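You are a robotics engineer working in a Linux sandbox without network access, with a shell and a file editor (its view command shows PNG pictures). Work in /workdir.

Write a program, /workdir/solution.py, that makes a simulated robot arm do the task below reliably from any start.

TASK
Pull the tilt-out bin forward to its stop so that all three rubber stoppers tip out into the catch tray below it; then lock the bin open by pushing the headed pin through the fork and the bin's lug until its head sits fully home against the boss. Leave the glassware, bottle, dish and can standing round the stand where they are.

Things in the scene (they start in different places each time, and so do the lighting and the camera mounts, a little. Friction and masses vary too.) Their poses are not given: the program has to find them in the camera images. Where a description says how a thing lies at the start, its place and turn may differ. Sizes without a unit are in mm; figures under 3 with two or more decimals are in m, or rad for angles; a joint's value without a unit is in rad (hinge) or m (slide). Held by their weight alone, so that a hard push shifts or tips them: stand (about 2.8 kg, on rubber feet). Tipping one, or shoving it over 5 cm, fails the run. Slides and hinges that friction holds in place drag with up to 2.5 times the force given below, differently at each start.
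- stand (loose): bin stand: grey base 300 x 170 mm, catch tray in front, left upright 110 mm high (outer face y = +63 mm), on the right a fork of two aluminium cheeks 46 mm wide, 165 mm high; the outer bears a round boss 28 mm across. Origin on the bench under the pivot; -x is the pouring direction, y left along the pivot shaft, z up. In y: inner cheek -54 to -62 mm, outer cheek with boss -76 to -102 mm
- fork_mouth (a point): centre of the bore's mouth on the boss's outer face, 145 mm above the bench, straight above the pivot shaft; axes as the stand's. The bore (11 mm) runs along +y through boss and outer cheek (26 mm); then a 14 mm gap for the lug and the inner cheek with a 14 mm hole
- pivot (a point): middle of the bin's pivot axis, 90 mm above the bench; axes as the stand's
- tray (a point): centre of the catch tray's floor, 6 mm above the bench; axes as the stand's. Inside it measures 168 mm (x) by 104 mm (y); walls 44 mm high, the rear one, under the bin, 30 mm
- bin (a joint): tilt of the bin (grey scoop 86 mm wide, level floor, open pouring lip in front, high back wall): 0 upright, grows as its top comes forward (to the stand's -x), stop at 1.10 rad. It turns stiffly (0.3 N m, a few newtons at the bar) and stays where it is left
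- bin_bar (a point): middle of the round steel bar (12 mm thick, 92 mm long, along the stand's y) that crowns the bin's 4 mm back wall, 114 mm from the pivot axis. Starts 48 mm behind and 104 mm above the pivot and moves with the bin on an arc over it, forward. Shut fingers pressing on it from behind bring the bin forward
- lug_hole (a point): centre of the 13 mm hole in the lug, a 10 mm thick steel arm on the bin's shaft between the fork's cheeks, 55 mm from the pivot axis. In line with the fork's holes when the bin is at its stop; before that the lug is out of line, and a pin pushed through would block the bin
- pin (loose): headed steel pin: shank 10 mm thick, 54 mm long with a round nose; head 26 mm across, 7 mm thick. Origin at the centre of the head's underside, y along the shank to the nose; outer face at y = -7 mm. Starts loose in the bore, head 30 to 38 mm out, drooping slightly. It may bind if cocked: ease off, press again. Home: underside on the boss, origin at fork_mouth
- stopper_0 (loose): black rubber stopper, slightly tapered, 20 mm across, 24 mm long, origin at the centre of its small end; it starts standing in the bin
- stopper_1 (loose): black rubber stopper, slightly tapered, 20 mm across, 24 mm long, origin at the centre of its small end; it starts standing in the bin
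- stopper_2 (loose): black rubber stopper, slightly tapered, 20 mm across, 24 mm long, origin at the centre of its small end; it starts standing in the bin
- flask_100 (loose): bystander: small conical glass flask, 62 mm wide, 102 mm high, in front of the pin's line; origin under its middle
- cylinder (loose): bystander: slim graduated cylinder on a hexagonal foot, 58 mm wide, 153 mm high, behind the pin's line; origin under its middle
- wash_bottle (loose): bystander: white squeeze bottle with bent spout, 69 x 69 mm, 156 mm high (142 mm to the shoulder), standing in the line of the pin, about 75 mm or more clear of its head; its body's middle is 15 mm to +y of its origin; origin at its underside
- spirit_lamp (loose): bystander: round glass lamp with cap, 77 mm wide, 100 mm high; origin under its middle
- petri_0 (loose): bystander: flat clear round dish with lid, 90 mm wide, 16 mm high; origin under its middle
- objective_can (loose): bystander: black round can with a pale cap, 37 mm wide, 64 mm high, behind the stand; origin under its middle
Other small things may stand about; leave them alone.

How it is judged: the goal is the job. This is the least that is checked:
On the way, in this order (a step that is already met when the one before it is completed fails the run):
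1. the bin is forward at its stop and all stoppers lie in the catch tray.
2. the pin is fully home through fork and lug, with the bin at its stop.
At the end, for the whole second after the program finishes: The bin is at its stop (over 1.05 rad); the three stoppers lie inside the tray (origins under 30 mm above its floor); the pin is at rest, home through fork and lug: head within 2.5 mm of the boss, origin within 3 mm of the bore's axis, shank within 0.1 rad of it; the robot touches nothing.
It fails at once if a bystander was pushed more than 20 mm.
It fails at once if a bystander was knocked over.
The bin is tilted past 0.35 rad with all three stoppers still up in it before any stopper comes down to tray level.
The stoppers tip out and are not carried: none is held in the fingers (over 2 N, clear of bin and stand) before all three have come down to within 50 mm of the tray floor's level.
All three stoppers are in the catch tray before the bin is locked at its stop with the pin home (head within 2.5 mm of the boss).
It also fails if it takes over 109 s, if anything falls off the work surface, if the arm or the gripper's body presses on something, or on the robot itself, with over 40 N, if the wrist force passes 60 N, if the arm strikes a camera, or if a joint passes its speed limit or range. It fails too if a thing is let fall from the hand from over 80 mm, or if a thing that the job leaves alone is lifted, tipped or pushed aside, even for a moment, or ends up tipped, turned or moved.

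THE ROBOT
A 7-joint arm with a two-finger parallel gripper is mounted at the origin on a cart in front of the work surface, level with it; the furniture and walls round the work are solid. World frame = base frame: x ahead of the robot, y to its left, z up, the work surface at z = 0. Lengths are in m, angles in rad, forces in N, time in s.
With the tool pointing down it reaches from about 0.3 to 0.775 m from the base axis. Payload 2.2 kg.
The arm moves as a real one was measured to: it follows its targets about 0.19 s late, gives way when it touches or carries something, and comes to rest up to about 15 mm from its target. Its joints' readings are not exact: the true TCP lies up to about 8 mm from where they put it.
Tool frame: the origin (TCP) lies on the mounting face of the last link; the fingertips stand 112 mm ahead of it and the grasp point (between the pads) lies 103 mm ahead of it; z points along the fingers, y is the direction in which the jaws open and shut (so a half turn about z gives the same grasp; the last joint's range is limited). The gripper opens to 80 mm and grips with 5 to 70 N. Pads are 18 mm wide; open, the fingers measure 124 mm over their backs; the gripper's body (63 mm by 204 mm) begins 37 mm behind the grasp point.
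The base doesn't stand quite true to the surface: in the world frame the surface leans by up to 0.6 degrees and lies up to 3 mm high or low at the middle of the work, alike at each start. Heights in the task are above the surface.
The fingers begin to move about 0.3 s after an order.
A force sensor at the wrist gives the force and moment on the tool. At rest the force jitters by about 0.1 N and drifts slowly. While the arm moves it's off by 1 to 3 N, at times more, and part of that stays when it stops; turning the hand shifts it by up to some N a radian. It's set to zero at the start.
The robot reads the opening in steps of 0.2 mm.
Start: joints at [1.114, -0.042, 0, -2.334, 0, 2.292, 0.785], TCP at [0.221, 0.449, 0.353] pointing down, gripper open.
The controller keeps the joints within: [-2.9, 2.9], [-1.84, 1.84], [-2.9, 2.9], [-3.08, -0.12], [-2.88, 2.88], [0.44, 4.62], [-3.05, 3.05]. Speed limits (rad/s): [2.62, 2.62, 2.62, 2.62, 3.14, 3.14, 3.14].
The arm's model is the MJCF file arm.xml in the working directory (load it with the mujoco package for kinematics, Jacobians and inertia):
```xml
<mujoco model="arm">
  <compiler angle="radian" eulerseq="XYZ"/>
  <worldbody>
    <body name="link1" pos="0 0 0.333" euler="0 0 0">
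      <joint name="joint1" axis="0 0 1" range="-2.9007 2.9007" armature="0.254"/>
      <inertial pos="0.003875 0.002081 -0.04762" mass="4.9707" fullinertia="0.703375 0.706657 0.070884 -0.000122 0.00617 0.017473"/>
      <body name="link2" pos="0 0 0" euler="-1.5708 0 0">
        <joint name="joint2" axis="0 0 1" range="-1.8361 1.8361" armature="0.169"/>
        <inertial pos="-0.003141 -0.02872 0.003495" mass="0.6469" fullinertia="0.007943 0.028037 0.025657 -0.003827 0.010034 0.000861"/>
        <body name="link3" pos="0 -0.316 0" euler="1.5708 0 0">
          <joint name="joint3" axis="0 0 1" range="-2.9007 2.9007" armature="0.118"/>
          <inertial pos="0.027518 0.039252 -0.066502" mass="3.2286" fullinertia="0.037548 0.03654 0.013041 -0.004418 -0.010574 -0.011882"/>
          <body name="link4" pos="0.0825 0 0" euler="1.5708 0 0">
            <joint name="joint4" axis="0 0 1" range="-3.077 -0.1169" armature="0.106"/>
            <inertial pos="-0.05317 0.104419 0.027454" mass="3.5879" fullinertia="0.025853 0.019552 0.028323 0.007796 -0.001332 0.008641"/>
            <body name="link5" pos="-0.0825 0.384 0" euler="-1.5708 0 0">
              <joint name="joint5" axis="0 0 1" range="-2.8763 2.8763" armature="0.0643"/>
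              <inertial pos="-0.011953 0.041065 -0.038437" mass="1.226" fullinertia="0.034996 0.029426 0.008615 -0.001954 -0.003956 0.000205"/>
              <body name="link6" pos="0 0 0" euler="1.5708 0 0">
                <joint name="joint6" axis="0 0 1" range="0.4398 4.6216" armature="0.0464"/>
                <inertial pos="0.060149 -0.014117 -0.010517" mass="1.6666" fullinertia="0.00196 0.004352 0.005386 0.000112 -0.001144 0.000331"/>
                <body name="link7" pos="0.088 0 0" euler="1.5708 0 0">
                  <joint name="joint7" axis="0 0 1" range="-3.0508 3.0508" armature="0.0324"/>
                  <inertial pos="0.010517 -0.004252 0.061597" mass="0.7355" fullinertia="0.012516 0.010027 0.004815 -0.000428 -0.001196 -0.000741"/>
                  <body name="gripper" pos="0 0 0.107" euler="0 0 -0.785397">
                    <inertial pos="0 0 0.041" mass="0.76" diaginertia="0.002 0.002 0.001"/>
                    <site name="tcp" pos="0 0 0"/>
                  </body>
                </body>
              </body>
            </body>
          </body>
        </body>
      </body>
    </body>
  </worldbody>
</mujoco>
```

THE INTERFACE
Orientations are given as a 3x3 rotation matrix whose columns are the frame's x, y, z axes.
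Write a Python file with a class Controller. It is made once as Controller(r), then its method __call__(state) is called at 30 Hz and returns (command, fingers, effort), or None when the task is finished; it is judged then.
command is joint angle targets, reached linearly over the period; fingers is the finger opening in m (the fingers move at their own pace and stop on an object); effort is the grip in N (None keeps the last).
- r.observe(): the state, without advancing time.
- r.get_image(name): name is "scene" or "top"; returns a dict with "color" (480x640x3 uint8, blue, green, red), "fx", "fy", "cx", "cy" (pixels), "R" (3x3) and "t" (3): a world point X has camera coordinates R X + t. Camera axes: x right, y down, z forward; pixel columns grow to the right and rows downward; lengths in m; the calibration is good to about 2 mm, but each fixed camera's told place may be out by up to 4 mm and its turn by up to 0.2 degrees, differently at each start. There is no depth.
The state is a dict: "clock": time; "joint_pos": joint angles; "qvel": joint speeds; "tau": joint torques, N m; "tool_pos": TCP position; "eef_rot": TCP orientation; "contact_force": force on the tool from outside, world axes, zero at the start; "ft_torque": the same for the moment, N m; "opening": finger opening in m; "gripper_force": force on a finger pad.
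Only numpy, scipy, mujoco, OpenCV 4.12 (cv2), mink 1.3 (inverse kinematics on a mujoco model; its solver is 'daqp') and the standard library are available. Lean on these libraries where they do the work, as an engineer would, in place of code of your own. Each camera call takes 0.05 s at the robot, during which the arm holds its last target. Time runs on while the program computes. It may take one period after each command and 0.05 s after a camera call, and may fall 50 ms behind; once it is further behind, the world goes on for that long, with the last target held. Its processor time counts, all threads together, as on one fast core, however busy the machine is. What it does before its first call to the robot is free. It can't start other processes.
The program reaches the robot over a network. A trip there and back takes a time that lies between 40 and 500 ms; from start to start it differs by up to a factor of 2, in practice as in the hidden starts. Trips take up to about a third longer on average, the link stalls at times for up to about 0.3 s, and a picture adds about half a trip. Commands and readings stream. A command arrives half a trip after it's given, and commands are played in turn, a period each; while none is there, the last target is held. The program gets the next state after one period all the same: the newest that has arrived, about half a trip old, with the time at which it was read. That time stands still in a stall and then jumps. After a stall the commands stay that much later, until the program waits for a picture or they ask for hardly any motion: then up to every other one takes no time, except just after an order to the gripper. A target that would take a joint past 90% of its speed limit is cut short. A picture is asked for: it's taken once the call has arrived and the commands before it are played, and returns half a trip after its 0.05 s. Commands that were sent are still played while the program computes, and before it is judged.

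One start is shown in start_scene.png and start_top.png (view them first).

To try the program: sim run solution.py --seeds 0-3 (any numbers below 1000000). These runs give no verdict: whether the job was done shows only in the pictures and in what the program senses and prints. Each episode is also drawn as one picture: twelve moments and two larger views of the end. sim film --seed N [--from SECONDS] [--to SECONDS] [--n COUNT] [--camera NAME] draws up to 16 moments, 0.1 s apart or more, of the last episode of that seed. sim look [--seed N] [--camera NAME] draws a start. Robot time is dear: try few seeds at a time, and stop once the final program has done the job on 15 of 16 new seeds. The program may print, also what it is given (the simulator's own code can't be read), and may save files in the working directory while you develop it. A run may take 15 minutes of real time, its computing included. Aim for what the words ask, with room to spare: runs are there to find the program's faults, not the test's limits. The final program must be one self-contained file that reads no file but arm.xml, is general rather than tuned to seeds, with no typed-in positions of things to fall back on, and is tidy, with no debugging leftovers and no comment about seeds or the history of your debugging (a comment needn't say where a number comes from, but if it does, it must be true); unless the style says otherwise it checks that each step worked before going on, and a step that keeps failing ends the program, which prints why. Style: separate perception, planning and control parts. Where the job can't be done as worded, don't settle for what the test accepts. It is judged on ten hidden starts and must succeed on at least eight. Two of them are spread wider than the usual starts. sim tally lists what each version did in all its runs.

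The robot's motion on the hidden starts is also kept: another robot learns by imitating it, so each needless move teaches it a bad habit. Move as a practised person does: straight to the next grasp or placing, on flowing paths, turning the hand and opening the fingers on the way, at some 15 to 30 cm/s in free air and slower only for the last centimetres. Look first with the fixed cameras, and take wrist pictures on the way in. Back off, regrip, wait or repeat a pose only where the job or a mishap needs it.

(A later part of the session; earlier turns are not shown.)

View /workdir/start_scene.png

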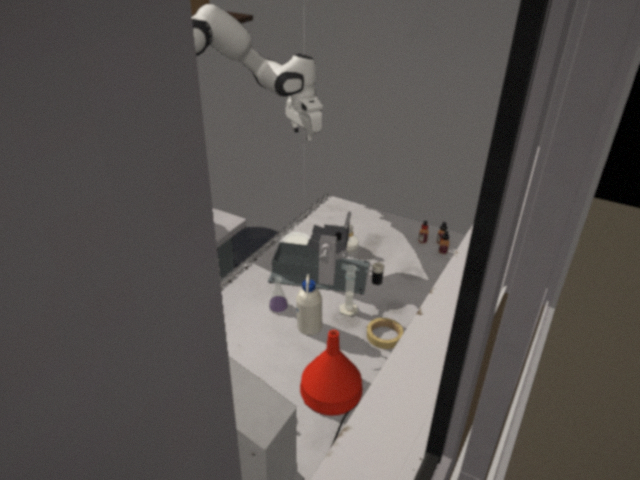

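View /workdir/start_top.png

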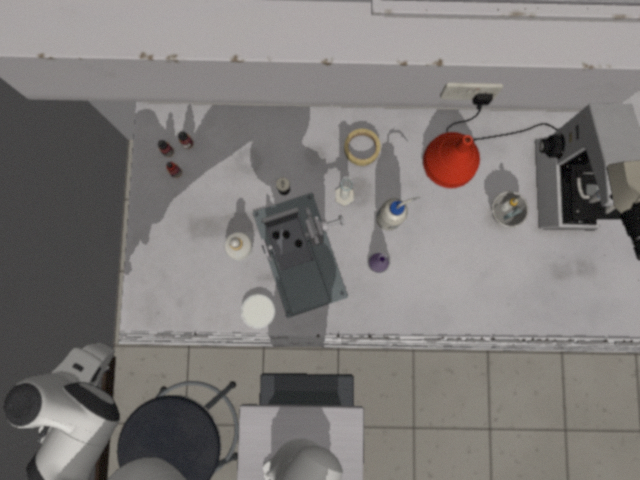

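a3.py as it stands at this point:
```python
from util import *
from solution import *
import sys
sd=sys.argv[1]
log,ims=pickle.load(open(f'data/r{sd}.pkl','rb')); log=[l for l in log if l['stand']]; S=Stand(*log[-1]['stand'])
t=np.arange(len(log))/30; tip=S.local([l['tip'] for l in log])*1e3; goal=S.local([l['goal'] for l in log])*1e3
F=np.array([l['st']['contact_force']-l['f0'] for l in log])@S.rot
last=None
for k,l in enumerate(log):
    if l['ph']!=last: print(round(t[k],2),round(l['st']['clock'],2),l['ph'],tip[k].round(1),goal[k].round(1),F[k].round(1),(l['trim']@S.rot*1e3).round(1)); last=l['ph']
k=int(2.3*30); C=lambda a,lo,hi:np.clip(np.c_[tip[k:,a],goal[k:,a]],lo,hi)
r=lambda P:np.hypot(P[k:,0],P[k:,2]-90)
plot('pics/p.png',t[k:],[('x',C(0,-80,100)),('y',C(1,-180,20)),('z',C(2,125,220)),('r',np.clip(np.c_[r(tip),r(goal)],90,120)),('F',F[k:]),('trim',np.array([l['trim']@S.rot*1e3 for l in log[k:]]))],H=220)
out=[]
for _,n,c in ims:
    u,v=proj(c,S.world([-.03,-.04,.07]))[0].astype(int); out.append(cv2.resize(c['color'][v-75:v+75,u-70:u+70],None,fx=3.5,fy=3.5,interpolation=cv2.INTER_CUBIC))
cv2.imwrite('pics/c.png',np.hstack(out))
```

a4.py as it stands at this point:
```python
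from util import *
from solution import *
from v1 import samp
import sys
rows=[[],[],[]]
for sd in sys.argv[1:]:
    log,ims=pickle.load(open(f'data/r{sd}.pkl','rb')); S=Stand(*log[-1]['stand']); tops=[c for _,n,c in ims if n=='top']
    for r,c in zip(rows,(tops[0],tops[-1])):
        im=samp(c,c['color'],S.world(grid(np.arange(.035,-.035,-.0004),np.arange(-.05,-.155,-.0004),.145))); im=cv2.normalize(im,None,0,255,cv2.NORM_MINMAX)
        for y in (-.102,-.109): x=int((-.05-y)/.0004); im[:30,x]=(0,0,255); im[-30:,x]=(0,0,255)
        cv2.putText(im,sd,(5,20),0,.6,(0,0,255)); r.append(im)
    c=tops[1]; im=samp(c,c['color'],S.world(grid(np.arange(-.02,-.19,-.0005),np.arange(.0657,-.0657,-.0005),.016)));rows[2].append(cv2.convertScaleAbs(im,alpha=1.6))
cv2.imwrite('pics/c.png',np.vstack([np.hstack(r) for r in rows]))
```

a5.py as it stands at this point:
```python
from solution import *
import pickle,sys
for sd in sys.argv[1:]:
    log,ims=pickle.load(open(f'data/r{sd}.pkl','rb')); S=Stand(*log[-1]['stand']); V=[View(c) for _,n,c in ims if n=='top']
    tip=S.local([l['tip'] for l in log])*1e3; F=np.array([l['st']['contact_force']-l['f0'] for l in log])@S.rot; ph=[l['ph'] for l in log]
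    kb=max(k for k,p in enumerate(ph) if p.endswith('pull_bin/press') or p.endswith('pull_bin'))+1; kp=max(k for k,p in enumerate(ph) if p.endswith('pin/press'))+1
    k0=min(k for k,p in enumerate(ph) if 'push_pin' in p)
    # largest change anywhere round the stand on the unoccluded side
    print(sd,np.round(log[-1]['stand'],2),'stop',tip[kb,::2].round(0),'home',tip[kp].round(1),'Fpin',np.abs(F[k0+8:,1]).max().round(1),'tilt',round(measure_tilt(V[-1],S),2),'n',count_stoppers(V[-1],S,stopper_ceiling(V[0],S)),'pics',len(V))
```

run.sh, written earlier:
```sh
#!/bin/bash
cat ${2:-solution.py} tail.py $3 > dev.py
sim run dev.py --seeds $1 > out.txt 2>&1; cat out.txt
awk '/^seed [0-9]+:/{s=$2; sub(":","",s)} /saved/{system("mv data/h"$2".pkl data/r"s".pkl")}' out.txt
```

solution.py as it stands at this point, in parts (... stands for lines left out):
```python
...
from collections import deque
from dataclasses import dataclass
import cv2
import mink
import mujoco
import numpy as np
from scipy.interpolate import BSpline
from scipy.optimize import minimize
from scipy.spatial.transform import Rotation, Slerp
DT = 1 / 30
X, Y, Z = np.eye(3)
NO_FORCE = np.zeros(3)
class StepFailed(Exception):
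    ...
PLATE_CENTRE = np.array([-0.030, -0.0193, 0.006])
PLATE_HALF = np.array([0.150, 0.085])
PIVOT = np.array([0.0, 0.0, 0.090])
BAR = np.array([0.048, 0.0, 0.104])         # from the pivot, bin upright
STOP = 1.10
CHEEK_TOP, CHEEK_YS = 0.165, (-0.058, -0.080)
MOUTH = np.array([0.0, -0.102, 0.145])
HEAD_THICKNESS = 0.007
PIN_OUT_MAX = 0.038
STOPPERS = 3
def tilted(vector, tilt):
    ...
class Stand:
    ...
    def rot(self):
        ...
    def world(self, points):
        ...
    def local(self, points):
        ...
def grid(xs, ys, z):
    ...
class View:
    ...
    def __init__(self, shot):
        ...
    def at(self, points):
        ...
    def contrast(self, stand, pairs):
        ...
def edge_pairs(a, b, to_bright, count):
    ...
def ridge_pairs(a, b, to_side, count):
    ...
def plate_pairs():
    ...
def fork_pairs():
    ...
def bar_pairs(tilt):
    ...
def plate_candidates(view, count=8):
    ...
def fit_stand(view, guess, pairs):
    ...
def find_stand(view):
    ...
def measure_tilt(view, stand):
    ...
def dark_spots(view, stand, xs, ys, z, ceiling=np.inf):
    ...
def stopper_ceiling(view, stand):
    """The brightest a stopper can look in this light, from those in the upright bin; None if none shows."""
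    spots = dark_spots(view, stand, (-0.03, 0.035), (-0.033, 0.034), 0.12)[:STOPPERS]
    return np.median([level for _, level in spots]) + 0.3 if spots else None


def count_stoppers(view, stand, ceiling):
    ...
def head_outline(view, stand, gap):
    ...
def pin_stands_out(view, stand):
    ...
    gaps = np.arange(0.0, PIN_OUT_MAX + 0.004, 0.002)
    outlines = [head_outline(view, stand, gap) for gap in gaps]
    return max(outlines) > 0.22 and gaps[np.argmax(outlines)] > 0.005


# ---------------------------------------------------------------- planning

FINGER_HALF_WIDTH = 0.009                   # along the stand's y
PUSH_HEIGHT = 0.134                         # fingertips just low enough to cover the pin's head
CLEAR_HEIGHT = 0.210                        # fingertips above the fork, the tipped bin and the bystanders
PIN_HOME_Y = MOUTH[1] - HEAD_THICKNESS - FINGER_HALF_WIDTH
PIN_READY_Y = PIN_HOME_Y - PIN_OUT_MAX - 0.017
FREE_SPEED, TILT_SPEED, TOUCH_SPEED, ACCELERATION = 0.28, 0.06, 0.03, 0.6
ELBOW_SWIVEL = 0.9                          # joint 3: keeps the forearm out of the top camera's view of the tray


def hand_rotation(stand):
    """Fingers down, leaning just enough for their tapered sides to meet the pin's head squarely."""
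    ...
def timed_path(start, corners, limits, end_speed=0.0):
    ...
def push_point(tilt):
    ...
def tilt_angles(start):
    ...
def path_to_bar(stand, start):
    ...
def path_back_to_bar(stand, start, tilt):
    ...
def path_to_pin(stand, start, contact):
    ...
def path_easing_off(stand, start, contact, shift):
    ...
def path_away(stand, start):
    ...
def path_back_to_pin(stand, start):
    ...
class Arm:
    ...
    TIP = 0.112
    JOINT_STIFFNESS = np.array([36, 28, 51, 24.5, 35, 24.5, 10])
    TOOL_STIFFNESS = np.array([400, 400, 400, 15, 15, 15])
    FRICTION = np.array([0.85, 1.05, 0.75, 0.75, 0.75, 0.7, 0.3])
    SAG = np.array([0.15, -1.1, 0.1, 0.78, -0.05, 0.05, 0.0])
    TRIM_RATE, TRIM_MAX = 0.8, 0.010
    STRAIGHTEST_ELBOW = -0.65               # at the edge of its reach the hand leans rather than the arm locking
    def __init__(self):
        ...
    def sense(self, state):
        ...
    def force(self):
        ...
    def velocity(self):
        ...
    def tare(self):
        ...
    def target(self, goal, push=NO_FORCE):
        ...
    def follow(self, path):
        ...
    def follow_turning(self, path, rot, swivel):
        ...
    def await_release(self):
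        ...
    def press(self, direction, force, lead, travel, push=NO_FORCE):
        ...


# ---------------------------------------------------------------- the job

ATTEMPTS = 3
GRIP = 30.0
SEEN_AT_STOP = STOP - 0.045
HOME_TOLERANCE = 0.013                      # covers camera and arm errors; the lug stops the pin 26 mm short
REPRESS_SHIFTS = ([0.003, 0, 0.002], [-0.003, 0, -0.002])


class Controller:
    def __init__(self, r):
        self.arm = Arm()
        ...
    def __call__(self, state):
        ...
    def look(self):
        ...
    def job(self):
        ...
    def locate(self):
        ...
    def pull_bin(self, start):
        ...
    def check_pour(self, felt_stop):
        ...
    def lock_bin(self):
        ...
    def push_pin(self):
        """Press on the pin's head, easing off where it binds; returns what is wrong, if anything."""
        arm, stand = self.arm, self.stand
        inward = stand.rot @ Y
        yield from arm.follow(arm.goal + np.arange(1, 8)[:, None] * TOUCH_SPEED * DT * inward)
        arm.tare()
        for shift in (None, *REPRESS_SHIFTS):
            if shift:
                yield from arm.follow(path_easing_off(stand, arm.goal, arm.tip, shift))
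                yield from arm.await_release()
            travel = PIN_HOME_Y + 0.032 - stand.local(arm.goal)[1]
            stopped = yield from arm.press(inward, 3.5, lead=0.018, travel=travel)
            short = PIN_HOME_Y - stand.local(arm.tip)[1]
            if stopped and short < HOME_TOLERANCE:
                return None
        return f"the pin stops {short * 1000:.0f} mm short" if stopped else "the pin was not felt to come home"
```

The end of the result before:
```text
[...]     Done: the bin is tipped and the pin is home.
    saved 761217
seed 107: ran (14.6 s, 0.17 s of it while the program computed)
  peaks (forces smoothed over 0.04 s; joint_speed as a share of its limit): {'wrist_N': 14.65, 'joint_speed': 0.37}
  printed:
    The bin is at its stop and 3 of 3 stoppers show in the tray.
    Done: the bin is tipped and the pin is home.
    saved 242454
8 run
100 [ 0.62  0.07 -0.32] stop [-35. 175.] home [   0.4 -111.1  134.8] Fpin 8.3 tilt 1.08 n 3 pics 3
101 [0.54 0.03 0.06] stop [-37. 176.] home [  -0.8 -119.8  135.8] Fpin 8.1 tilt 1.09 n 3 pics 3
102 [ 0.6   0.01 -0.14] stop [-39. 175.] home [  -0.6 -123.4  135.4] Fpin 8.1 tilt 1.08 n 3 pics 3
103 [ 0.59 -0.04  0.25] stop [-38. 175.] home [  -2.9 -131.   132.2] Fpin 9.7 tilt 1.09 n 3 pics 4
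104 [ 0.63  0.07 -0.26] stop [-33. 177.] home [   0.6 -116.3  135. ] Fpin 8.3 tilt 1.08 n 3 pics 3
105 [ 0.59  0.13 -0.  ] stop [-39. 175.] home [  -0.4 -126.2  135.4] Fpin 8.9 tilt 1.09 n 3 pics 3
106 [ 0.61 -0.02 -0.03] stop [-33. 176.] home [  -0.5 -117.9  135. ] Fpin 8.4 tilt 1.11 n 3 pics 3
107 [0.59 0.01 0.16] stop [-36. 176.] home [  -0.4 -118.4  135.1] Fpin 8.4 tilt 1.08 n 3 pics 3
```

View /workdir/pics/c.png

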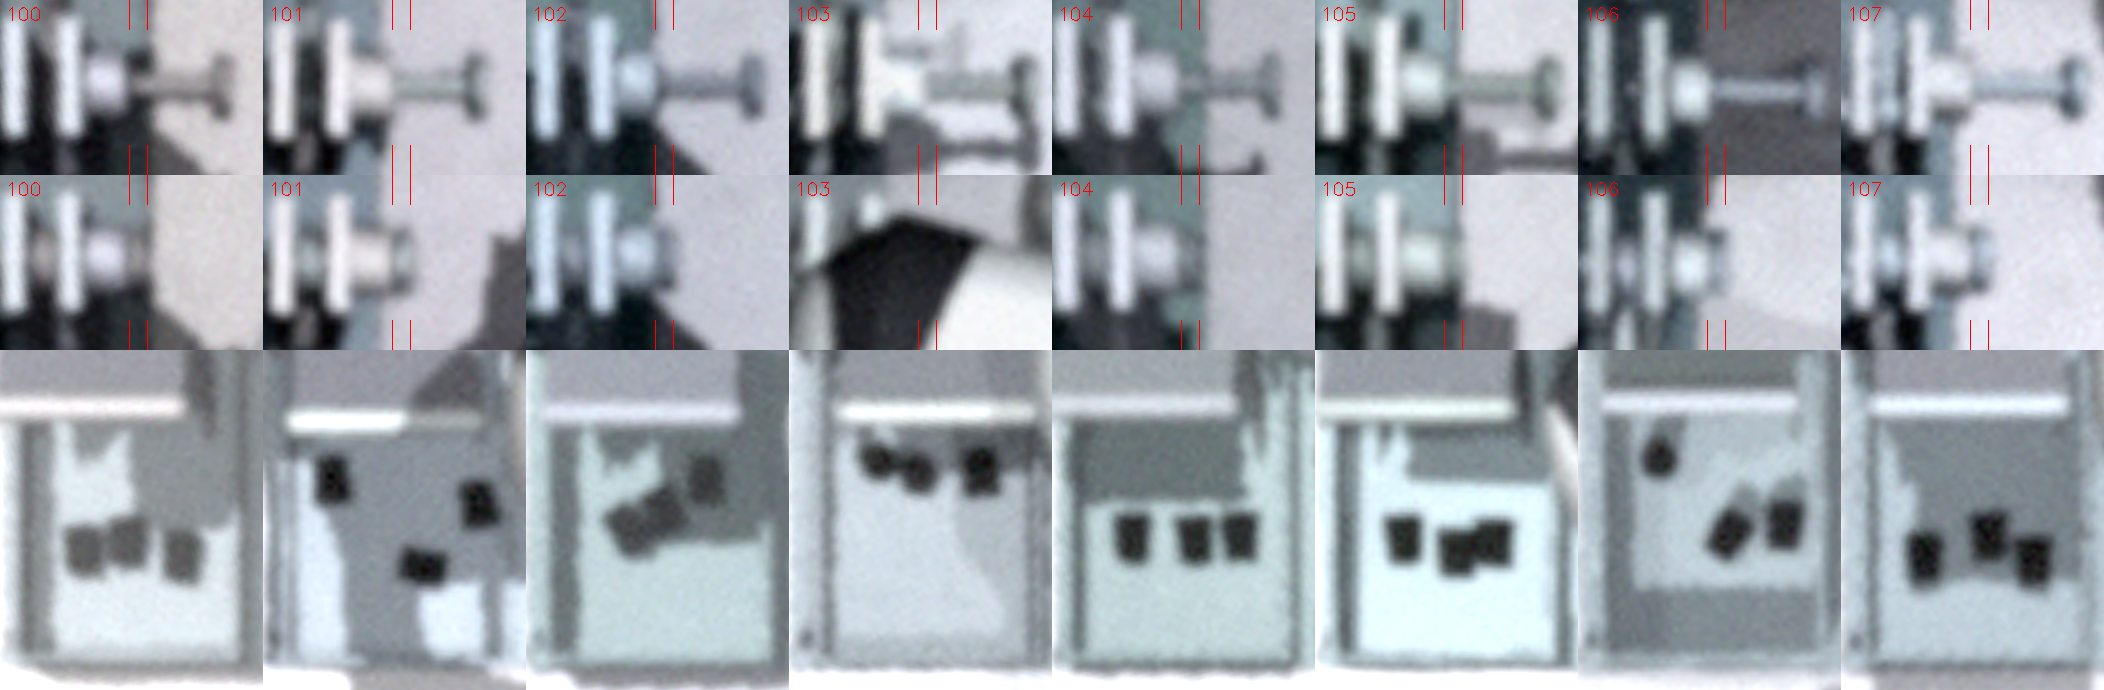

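```bash
cd /workdir; python a3.py 103 | head -12; python - <<'E'
import cv2,glob
f=glob.glob('pics/film_*_103.png')[0]; im=cv2.imread(f); print(im.shape)
cv2.imwrite('pics/d.png',cv2.resize(im[675:],None,fx=1.7,fy=1.7,interpolation=cv2.INTER_CUBIC))
from solution import *
import pickle
for sd in [*range(7),*range(100,108)]:
    log,ims=pickle.load(open(f'data/r{sd}.pkl','rb')); S=Stand(*log[-1]['stand']); V=[View(c) for _,n,c in ims if n=='top']
    c=stopper_ceiling(V[0],S)-.3
    print(sd,round(c,2),[(int(p[0]*1e3),int(p[1]*1e3),round(float(l-c),2)) for p,l in dark_spots(V[1],S,(-.168,-.062),(-.044,.045),.018)[:5]],'empty',[round(float(l-c),2) for p,l in dark_spots(V[0],S,(-.168,-.08),(-.044,.045),.018)[:1]])
E
```

View /workdir/pics/d.png

```text
0.0 0.0 job/follow_turning [-237.   566.   240.1] [-235.9  564.9  240.1] [0. 0. 0.] [0. 0. 0.]
3.23 3.73 job/pull_bin [100.3  62.5 205.3] [ 69.1  -0.  179.8] [ 0.4 -0.5 -0.9] [0. 0. 0.]
5.37 5.91 job/pull_bin/press [-17.2  -2.5 186. ] [-42.1   0.  171.7] [ 4.1 -0.4  4.2] [0. 0. 0.]
6.27 6.75 job/follow [-38.4  -2.5 175.7] [-54.7  -0.  158.9] [ 6.8 -0.7  7.9] [0. 0. 0.]
8.0 8.53 job/lock_bin/push_pin/follow [  -5.9 -169.1  189.7] [  -0. -172.  134.] [1.2 0.5 2.2] [0. 0. 0.]
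8.23 9.34 job/lock_bin/push_pin/press [  -2.4 -173.8  131.6] [  -0. -165.  134.] [-0.2  0.2  0.2] [ 0.1 -0.   0.1]
10.0 11.1 job/lock_bin/push_pin/follow [   1.6 -131.4  135.5] [   0.  -113.7  134. ] [ 0.3 -4.  -0.5] [-1.2 -0.   0.3]
10.53 11.65 job/lock_bin/push_pin/await_release [   1.3 -131.2  135.9] [   3.  -139.4  136. ] [ 2.6 -6.8 -2.2] [-1.2 -0.   0.3]
10.77 11.85 job/lock_bin/push_pin/press [-1.000e-01 -1.318e+02  1.352e+02] [   3.  -138.4  136. ] [-0.4 -0.2  0. ] [-1.1 -0.   0.4]
11.7 12.81 job/lock_bin/push_pin/follow [   4.2 -131.3  136.5] [   3.  -113.6  136. ] [ 0.5 -5.8 -2.4] [-0.1 -0.   0.7]
12.27 13.38 job/lock_bin/push_pin/await_release [   4.  -131.4  136.6] [  -3.  -139.3  132. ] [ 1.6 -4.6 -1.7] [-0.1 -0.   0.7]
12.47 13.57 job/lock_bin/push_pin/press [   2.8 -131.9  135.9] [  -3.  -138.3  132. ] [-0.1 -0.3 -0.1] [-0.2 -0.   0.6]
(1125, 1200, 3)
0 3.67 [(-117, -35, -0.05), (-79, -1, 0.09), (-83, 24, 0.09), (-61, -5, 0.8), (-61, -25, 0.84)] empty [0.84]
1 3.61 [(-113, -9, -0.5), (-111, -27, -0.38), (-111, 20, -0.18), (-61, 0, 0.64), (-61, -29, 0.77)] empty []
2 3.59 [(-107, -9, -0.06), (-103, -27, -0.03), (-109, 22, -0.01), (-142, 44, 0.76), (-71, 44, 0.77)] empty [0.73]
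3 3.79 [(-85, 28, -0.06), (-79, -1, -0.05), (-71, -23, 0.09)] empty []
4 3.59 [(-113, 30, -0.01), (-111, -23, 0.04), (-113, 0, 0.04), (-73, -7, 1.05), (-67, 14, 1.06)] empty [1.2]
5 3.63 [(-79, -29, -0.31), (-101, 4, -0.08), (-117, 32, -0.07), (-69, -11, 0.72), (-166, -27, 0.85)] empty []
6 4.08 [(-95, -3, -0.15), (-113, -21, -0.1), (-121, 22, -0.07), (-73, -23, 0.41), (-73, 26, 0.48)] empty [0.55]
100 4.22 [(-119, -25, -0.01), (-113, 2, -0.01), (-119, 22, 0.01), (-61, 44, 0.38), (-61, -5, 0.4)] empty [0.4]
101 3.67 [(-95, -44, -0.36), (-127, -13, -0.32), (-87, 32, -0.31), (-69, 32, 0.72)] empty [1.12]
102 4.01 [(-83, -23, -0.14), (-99, -3, -0.09), (-111, 14, 0.01), (-67, -15, 0.33), (-67, 18, 0.41)] empty [0.37]
103 3.77 [(-77, -29, -0.46), (-75, 18, -0.09), (-79, 0, -0.06), (-65, -44, 0.45), (-65, -15, 0.6)] empty [0.93]
104 3.65 [(-111, 26, -0.01), (-111, -27, 0.01), (-113, -5, 0.02), (-61, 44, 0.66), (-81, -19, 0.74)] empty []
105 3.71 [(-117, -17, -0.17), (-113, 22, -0.01), (-125, -1, 0.27), (-63, 4, 0.71), (-67, -41, 0.79)] empty [1.04]
106 3.35 [(-111, -9, 0.21), (-105, -37, 0.24), (-75, 24, 0.33), (-162, 44, 1.06), (-142, 44, 1.08)] empty [1.05]
107 3.29 [(-121, -29, -0.04), (-109, -7, -0.0), (-123, 24, 0.02), (-139, -31, 1.19), (-61, 26, 1.25)] empty [1.22]
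```

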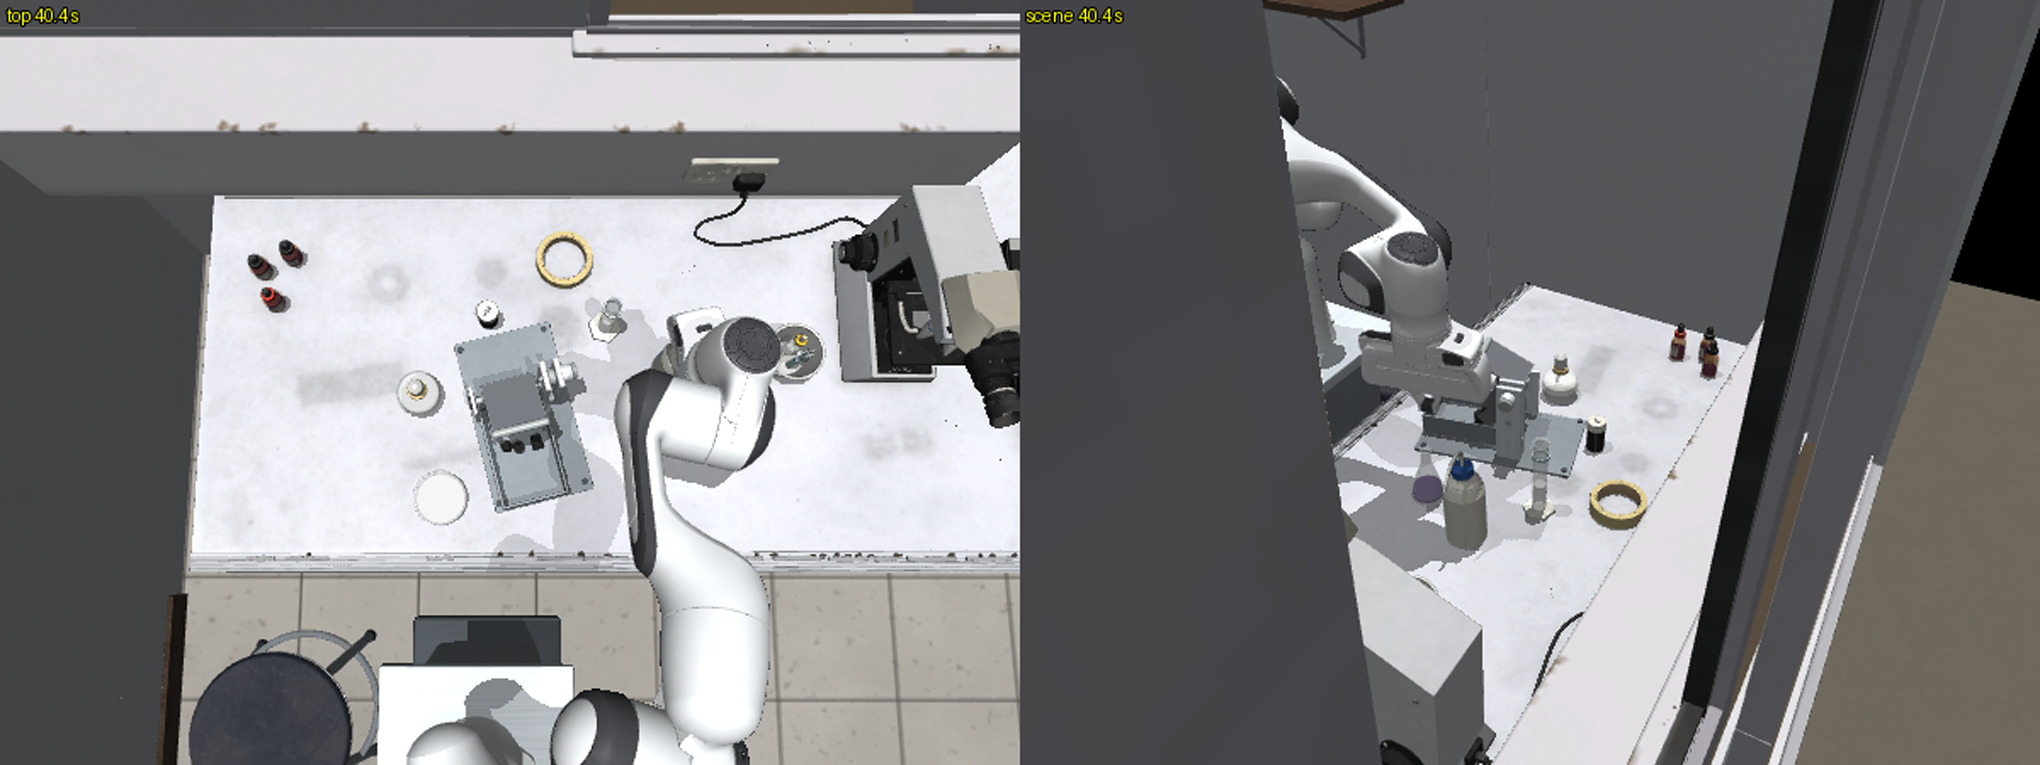

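```bash
cd /workdir; cat > t6.py <<'E'
from solution import *
import pickle
def pairs_scene():
    hx, hy = PLATE_HALF[0] * X, PLATE_HALF[1] * Y
    P=[]
    side=PLATE_CENTRE*[1,1,0]-hy; P.append(edge_pairs(side-.94*hx,side+.94*hx,-.004*Y,40))
    end=PLATE_CENTRE*[1,1,.5]+hx; P.append(edge_pairs(end-.9*hy,end+.9*hy,.004*X,30))
    side=PLATE_CENTRE+hy; P.append(edge_pairs(side+.6*hx,side+.94*hx,.004*Y,8))
    for y in CHEEK_YS:
        top=np.array([0,y,CHEEK_TOP]); P.append(ridge_pairs(top-.02*X,top+.02*X,.01*Y,6))
    return np.concatenate(P,1)
R=[]
for sd in [*range(9),*range(100,108)]:
    log,ims=pickle.load(open(f'data/r{sd}.pkl','rb')); S=Stand(*log[-1]['stand']); v=View(ims[-1][2]) if sd>20 else View(pickle.load(open(f'data/s{sd}.pkl','rb'))['scene'][0])
    P=pairs_scene(); g=np.arange(-.02,.0201,.001)
    sc=np.array([[v.contrast(S,P+[a,b,0]) for b in g] for a in g]); i,j=np.unravel_index(sc.argmax(),sc.shape)
    tip=S.local([l['tip'] for l in log])*1e3; ph=[l['ph'] for l in log]; kp=max(k for k,p in enumerate(ph) if 'pin/press' in p)+1
    F=np.array([l['st']['contact_force']-l['f0'] for l in log])@S.rot
    k0=min(k for k,p in enumerate(ph) if 'pull_bin' in p); kc=k0+np.argmax((F[k0:,0]>2.5)&(tip[k0:,0]<92)&(np.roll(F[k0:,0],-1)>2.5))
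    R.append((g[i]*1e3,g[j]*1e3,tip[kc,0]+.4*(tip[kc,2]-178),tip[kp,1]+118)); print(sd,np.round(R[-1],1),round(sc.max(),2),round(S.yaw,2))
R=np.array(R); print(R.mean(0),R.std(0)); print(np.corrcoef(R.T).round(2))
for w in (0,.3,.5,.7): print(w,np.std(R[:,2:]-w*R[:,:2],0))
E
python t6.py
```

```text
0 [-6.   7.  74.3 -2.9] 0.47 -0.34
1 [ 4.  -9.  77.  -8.7] 0.42 0.31
2 [-3.   0.  72.7 -3.2] 0.47 -0.29
3 [ 4.  -3.  75.8 -0.8] 0.56 0.06
4 [ 4.  -2.  76.7  2. ] 0.43 -0.3
5 [ 4.  -2.  76.4 -1.1] 0.53 -0.15
6 [ 3.   0.  74.7 -0.3] 0.37 -0.08
7 [ 1.  -1.  74.3 -1.1] 0.37 -0.19
8 [ 6.  -8.  91.8 -2.3] 0.51 0.2
100 [ 7.   9.  75.5  6.9] 0.51 -0.32
101 [ 2.  -1.  74.5 -1.8] 0.39 0.06
102 [-4.  -1.  71.1 -5.4] 0.46 -0.14
103 [ -4.  -19.   72.7 -13. ] 0.58 0.25
104 [12.  -3.  82.   1.7] 0.43 -0.26
105 [20.  -7.  72.  -8.2] 0.35 -0.0
106 [ 2.   5.  78.4  0.1] 0.44 -0.03
107 [ 4.  -5.  75.6 -0.4] 0.44 0.16
[ 3.29411765 -2.35294118 76.20667457 -2.26422637] [6.03679605 6.2773278  4.63269957 4.46271741]
[[ 1.   -0.11  0.27  0.17]
 [-0.11  1.   -0.1   0.75]
 [ 0.27 -0.1   1.    0.27]
 [ 0.17  0.75  0.27  1.  ]]
0 [4.63269957 4.46271741]
0.3 [4.50044923 3.28416313]
0.5 [4.8055273  2.93929681]
0.7 [5.37099381 3.10573527]
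```

```bash
cd /workdir; python - <<'E'
s=open('solution.py').read()
def rep(a,b):
    global s
    assert a in s,a
    s=s.replace(a,b)
rep('''    """The brightest a stopper can look in this light, from those in the upright bin; None if none shows."""
''','''    """A brightness between the stoppers' in the upright bin and the empty tray's; None if no stopper shows."""
''')
rep('''    return np.median([level for _, level in spots]) + 0.3 if spots else None
''','''    if not spots:
        return None
    stopper = np.median([level for _, level in spots])
    floor = view.at(stand.world(grid(np.arange(-0.16, -0.08, 0.005), np.arange(-0.04, 0.041, 0.005), 0.006)))
    return stopper + 0.35 * (np.percentile(floor, 80) - stopper)
''')
rep("FINGER_HALF_WIDTH = 0.009 ","FINGER_HALF_WIDTH = 0.011 ")
rep("PIN_OUT_MAX - 0.017","PIN_OUT_MAX - 0.018")
rep("HOME_TOLERANCE = 0.013","HOME_TOLERANCE = 0.016")
rep("PIN_HOME_Y + 0.032","PIN_HOME_Y + 0.034")
open('solution.py','w').write(s)
from solution import *
import pickle
for sd in [*range(7),*range(100,108)]:
    log,ims=pickle.load(open(f'data/r{sd}.pkl','rb')); S=Stand(*log[-1]['stand']); V=[View(c) for _,n,c in ims if n=='top']
    c=stopper_ceiling(V[0],S)
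    print(sd,count_stoppers(V[1],S,c),[round(float(l-c),2) for p,l in dark_spots(V[1],S,(-.168,-.062),(-.044,.045),.018)[2:4]])
E
./run.sh 200-207 | grep -v -E "picture|saved|printed"; python a4.py {200..207}; python a5.py {200..207}
```

View /workdir/pics/c.png

```text
0 3 [-0.35, 0.35]
1 3 [-0.59, 0.24]
2 3 [-0.49, 0.28]
3 3 [-0.33]
4 3 [-0.47, 0.53]
5 3 [-0.52, 0.28]
6 3 [-0.36, 0.12]
100 3 [-0.28, 0.08]
101 3 [-0.81, 0.22]
102 3 [-0.32, -0.0]
103 3 [-0.48, 0.02]
104 3 [-0.44, 0.21]
105 3 [-0.22, 0.22]
106 3 [-0.22, 0.51]
107 3 [-0.55, 0.61]
seed 200: ran (14.34 s, 0.17 s of it while the program computed)
  peaks (forces smoothed over 0.04 s; joint_speed as a share of its limit): {'wrist_N': 11.93, 'joint_speed': 0.39}
    The bin is at its stop and 2 of 3 stoppers show in the tray; the rest are taken to lie under the tipped bin, out of sight.
    Done: the bin is tipped and the pin is home.
seed 201: ran (14.37 s, 0.23 s of it while the program computed)
  peaks (forces smoothed over 0.04 s; joint_speed as a share of its limit): {'wrist_N': 14.32, 'joint_speed': 0.38}
    The bin is at its stop and 3 of 3 stoppers show in the tray.
    Done: the bin is tipped and the pin is home.
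seed 202: ran (14.56 s, 0.23 s of it while the program computed)
  peaks (forces smoothed over 0.04 s; joint_speed as a share of its limit): {'wrist_N': 14.4, 'joint_speed': 0.37}
    The bin is at its stop and 3 of 3 stoppers show in the tray.
    Done: the bin is tipped and the pin is home.
seed 203: ran (14.55 s, 0.17 s of it while the program computed)
  peaks (forces smoothed over 0.04 s; joint_speed as a share of its limit): {'wrist_N': 14.83, 'joint_speed': 0.46}
    The bin is at its stop and 3 of 3 stoppers show in the tray.
    Done: the bin is tipped and the pin is home.
seed 204: ran (15.06 s, 0.2 s of it while the program computed)
  peaks (forces smoothed over 0.04 s; joint_speed as a share of its limit): {'wrist_N': 14.71, 'joint_speed': 0.41}
    The bin is at its stop and 3 of 3 stoppers show in the tray.
    Done: the bin is tipped and the pin is home.
seed 205: ran (14.89 s, 0.22 s of it while the program computed)
  peaks (forces smoothed over 0.04 s; joint_speed as a share of its limit): {'wrist_N': 14.53, 'joint_speed': 0.37}
    The bin is at its stop and 3 of 3 stoppers show in the tray.
    Done: the bin is tipped and the pin is home.
seed 206: ran (14.87 s, 0.19 s of it while the program computed)
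  peaks (forces smoothed over 0.04 s; joint_speed as a share of its limit): {'wrist_N': 14.18, 'joint_speed': 0.35}
    The bin is at its stop and 3 of 3 stoppers show in the tray.
    Done: the bin is tipped and the pin is home.
seed 207: ran (13.69 s, 0.17 s of it while the program computed)
  peaks (forces smoothed over 0.04 s; joint_speed as a share of its limit): {'wrist_N': 12.18, 'joint_speed': 0.4}
    The bin is at its stop and 3 of 3 stoppers show in the tray.
    Done: the bin is tipped and the pin is home.
8 run
200 [ 0.52  0.08 -0.23] stop [-37. 176.] home [   0.6 -114.5  134.7] Fpin 8.7 tilt 1.09 n 2 pics 3
201 [0.57 0.08 0.06] stop [-36. 175.] home [  -0.5 -122.1  135.3] Fpin 8.7 tilt 1.09 n 3 pics 3
202 [0.58 0.06 0.13] stop [-39. 175.] home [  -0.7 -119.3  135.5] Fpin 8.5 tilt 1.09 n 3 pics 3
203 [ 0.67  0.06 -0.19] stop [-33. 175.] home [   1.1 -125.2  136. ] Fpin 8.0 tilt 1.1 n 3 pics 3
204 [ 0.65  0.09 -0.2 ] stop [-40. 175.] home [  -0.6 -117.3  135.3] Fpin 8.3 tilt 1.11 n 3 pics 3
205 [ 0.57 -0.01 -0.22] stop [-35. 176.] home [  -0.8 -119.4  134.8] Fpin 8.6 tilt 1.12 n 3 pics 3
206 [ 0.62  0.08 -0.12] stop [-34. 175.] home [-1.000e-01 -1.173e+02  1.360e+02] Fpin 8.9 tilt 1.08 n 3 pics 3
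207 [0.51 0.06 0.06] stop [-35. 177.] home [  -0.7 -119.   135.3] Fpin 9.4 tilt 1.08 n 3 pics 3
```

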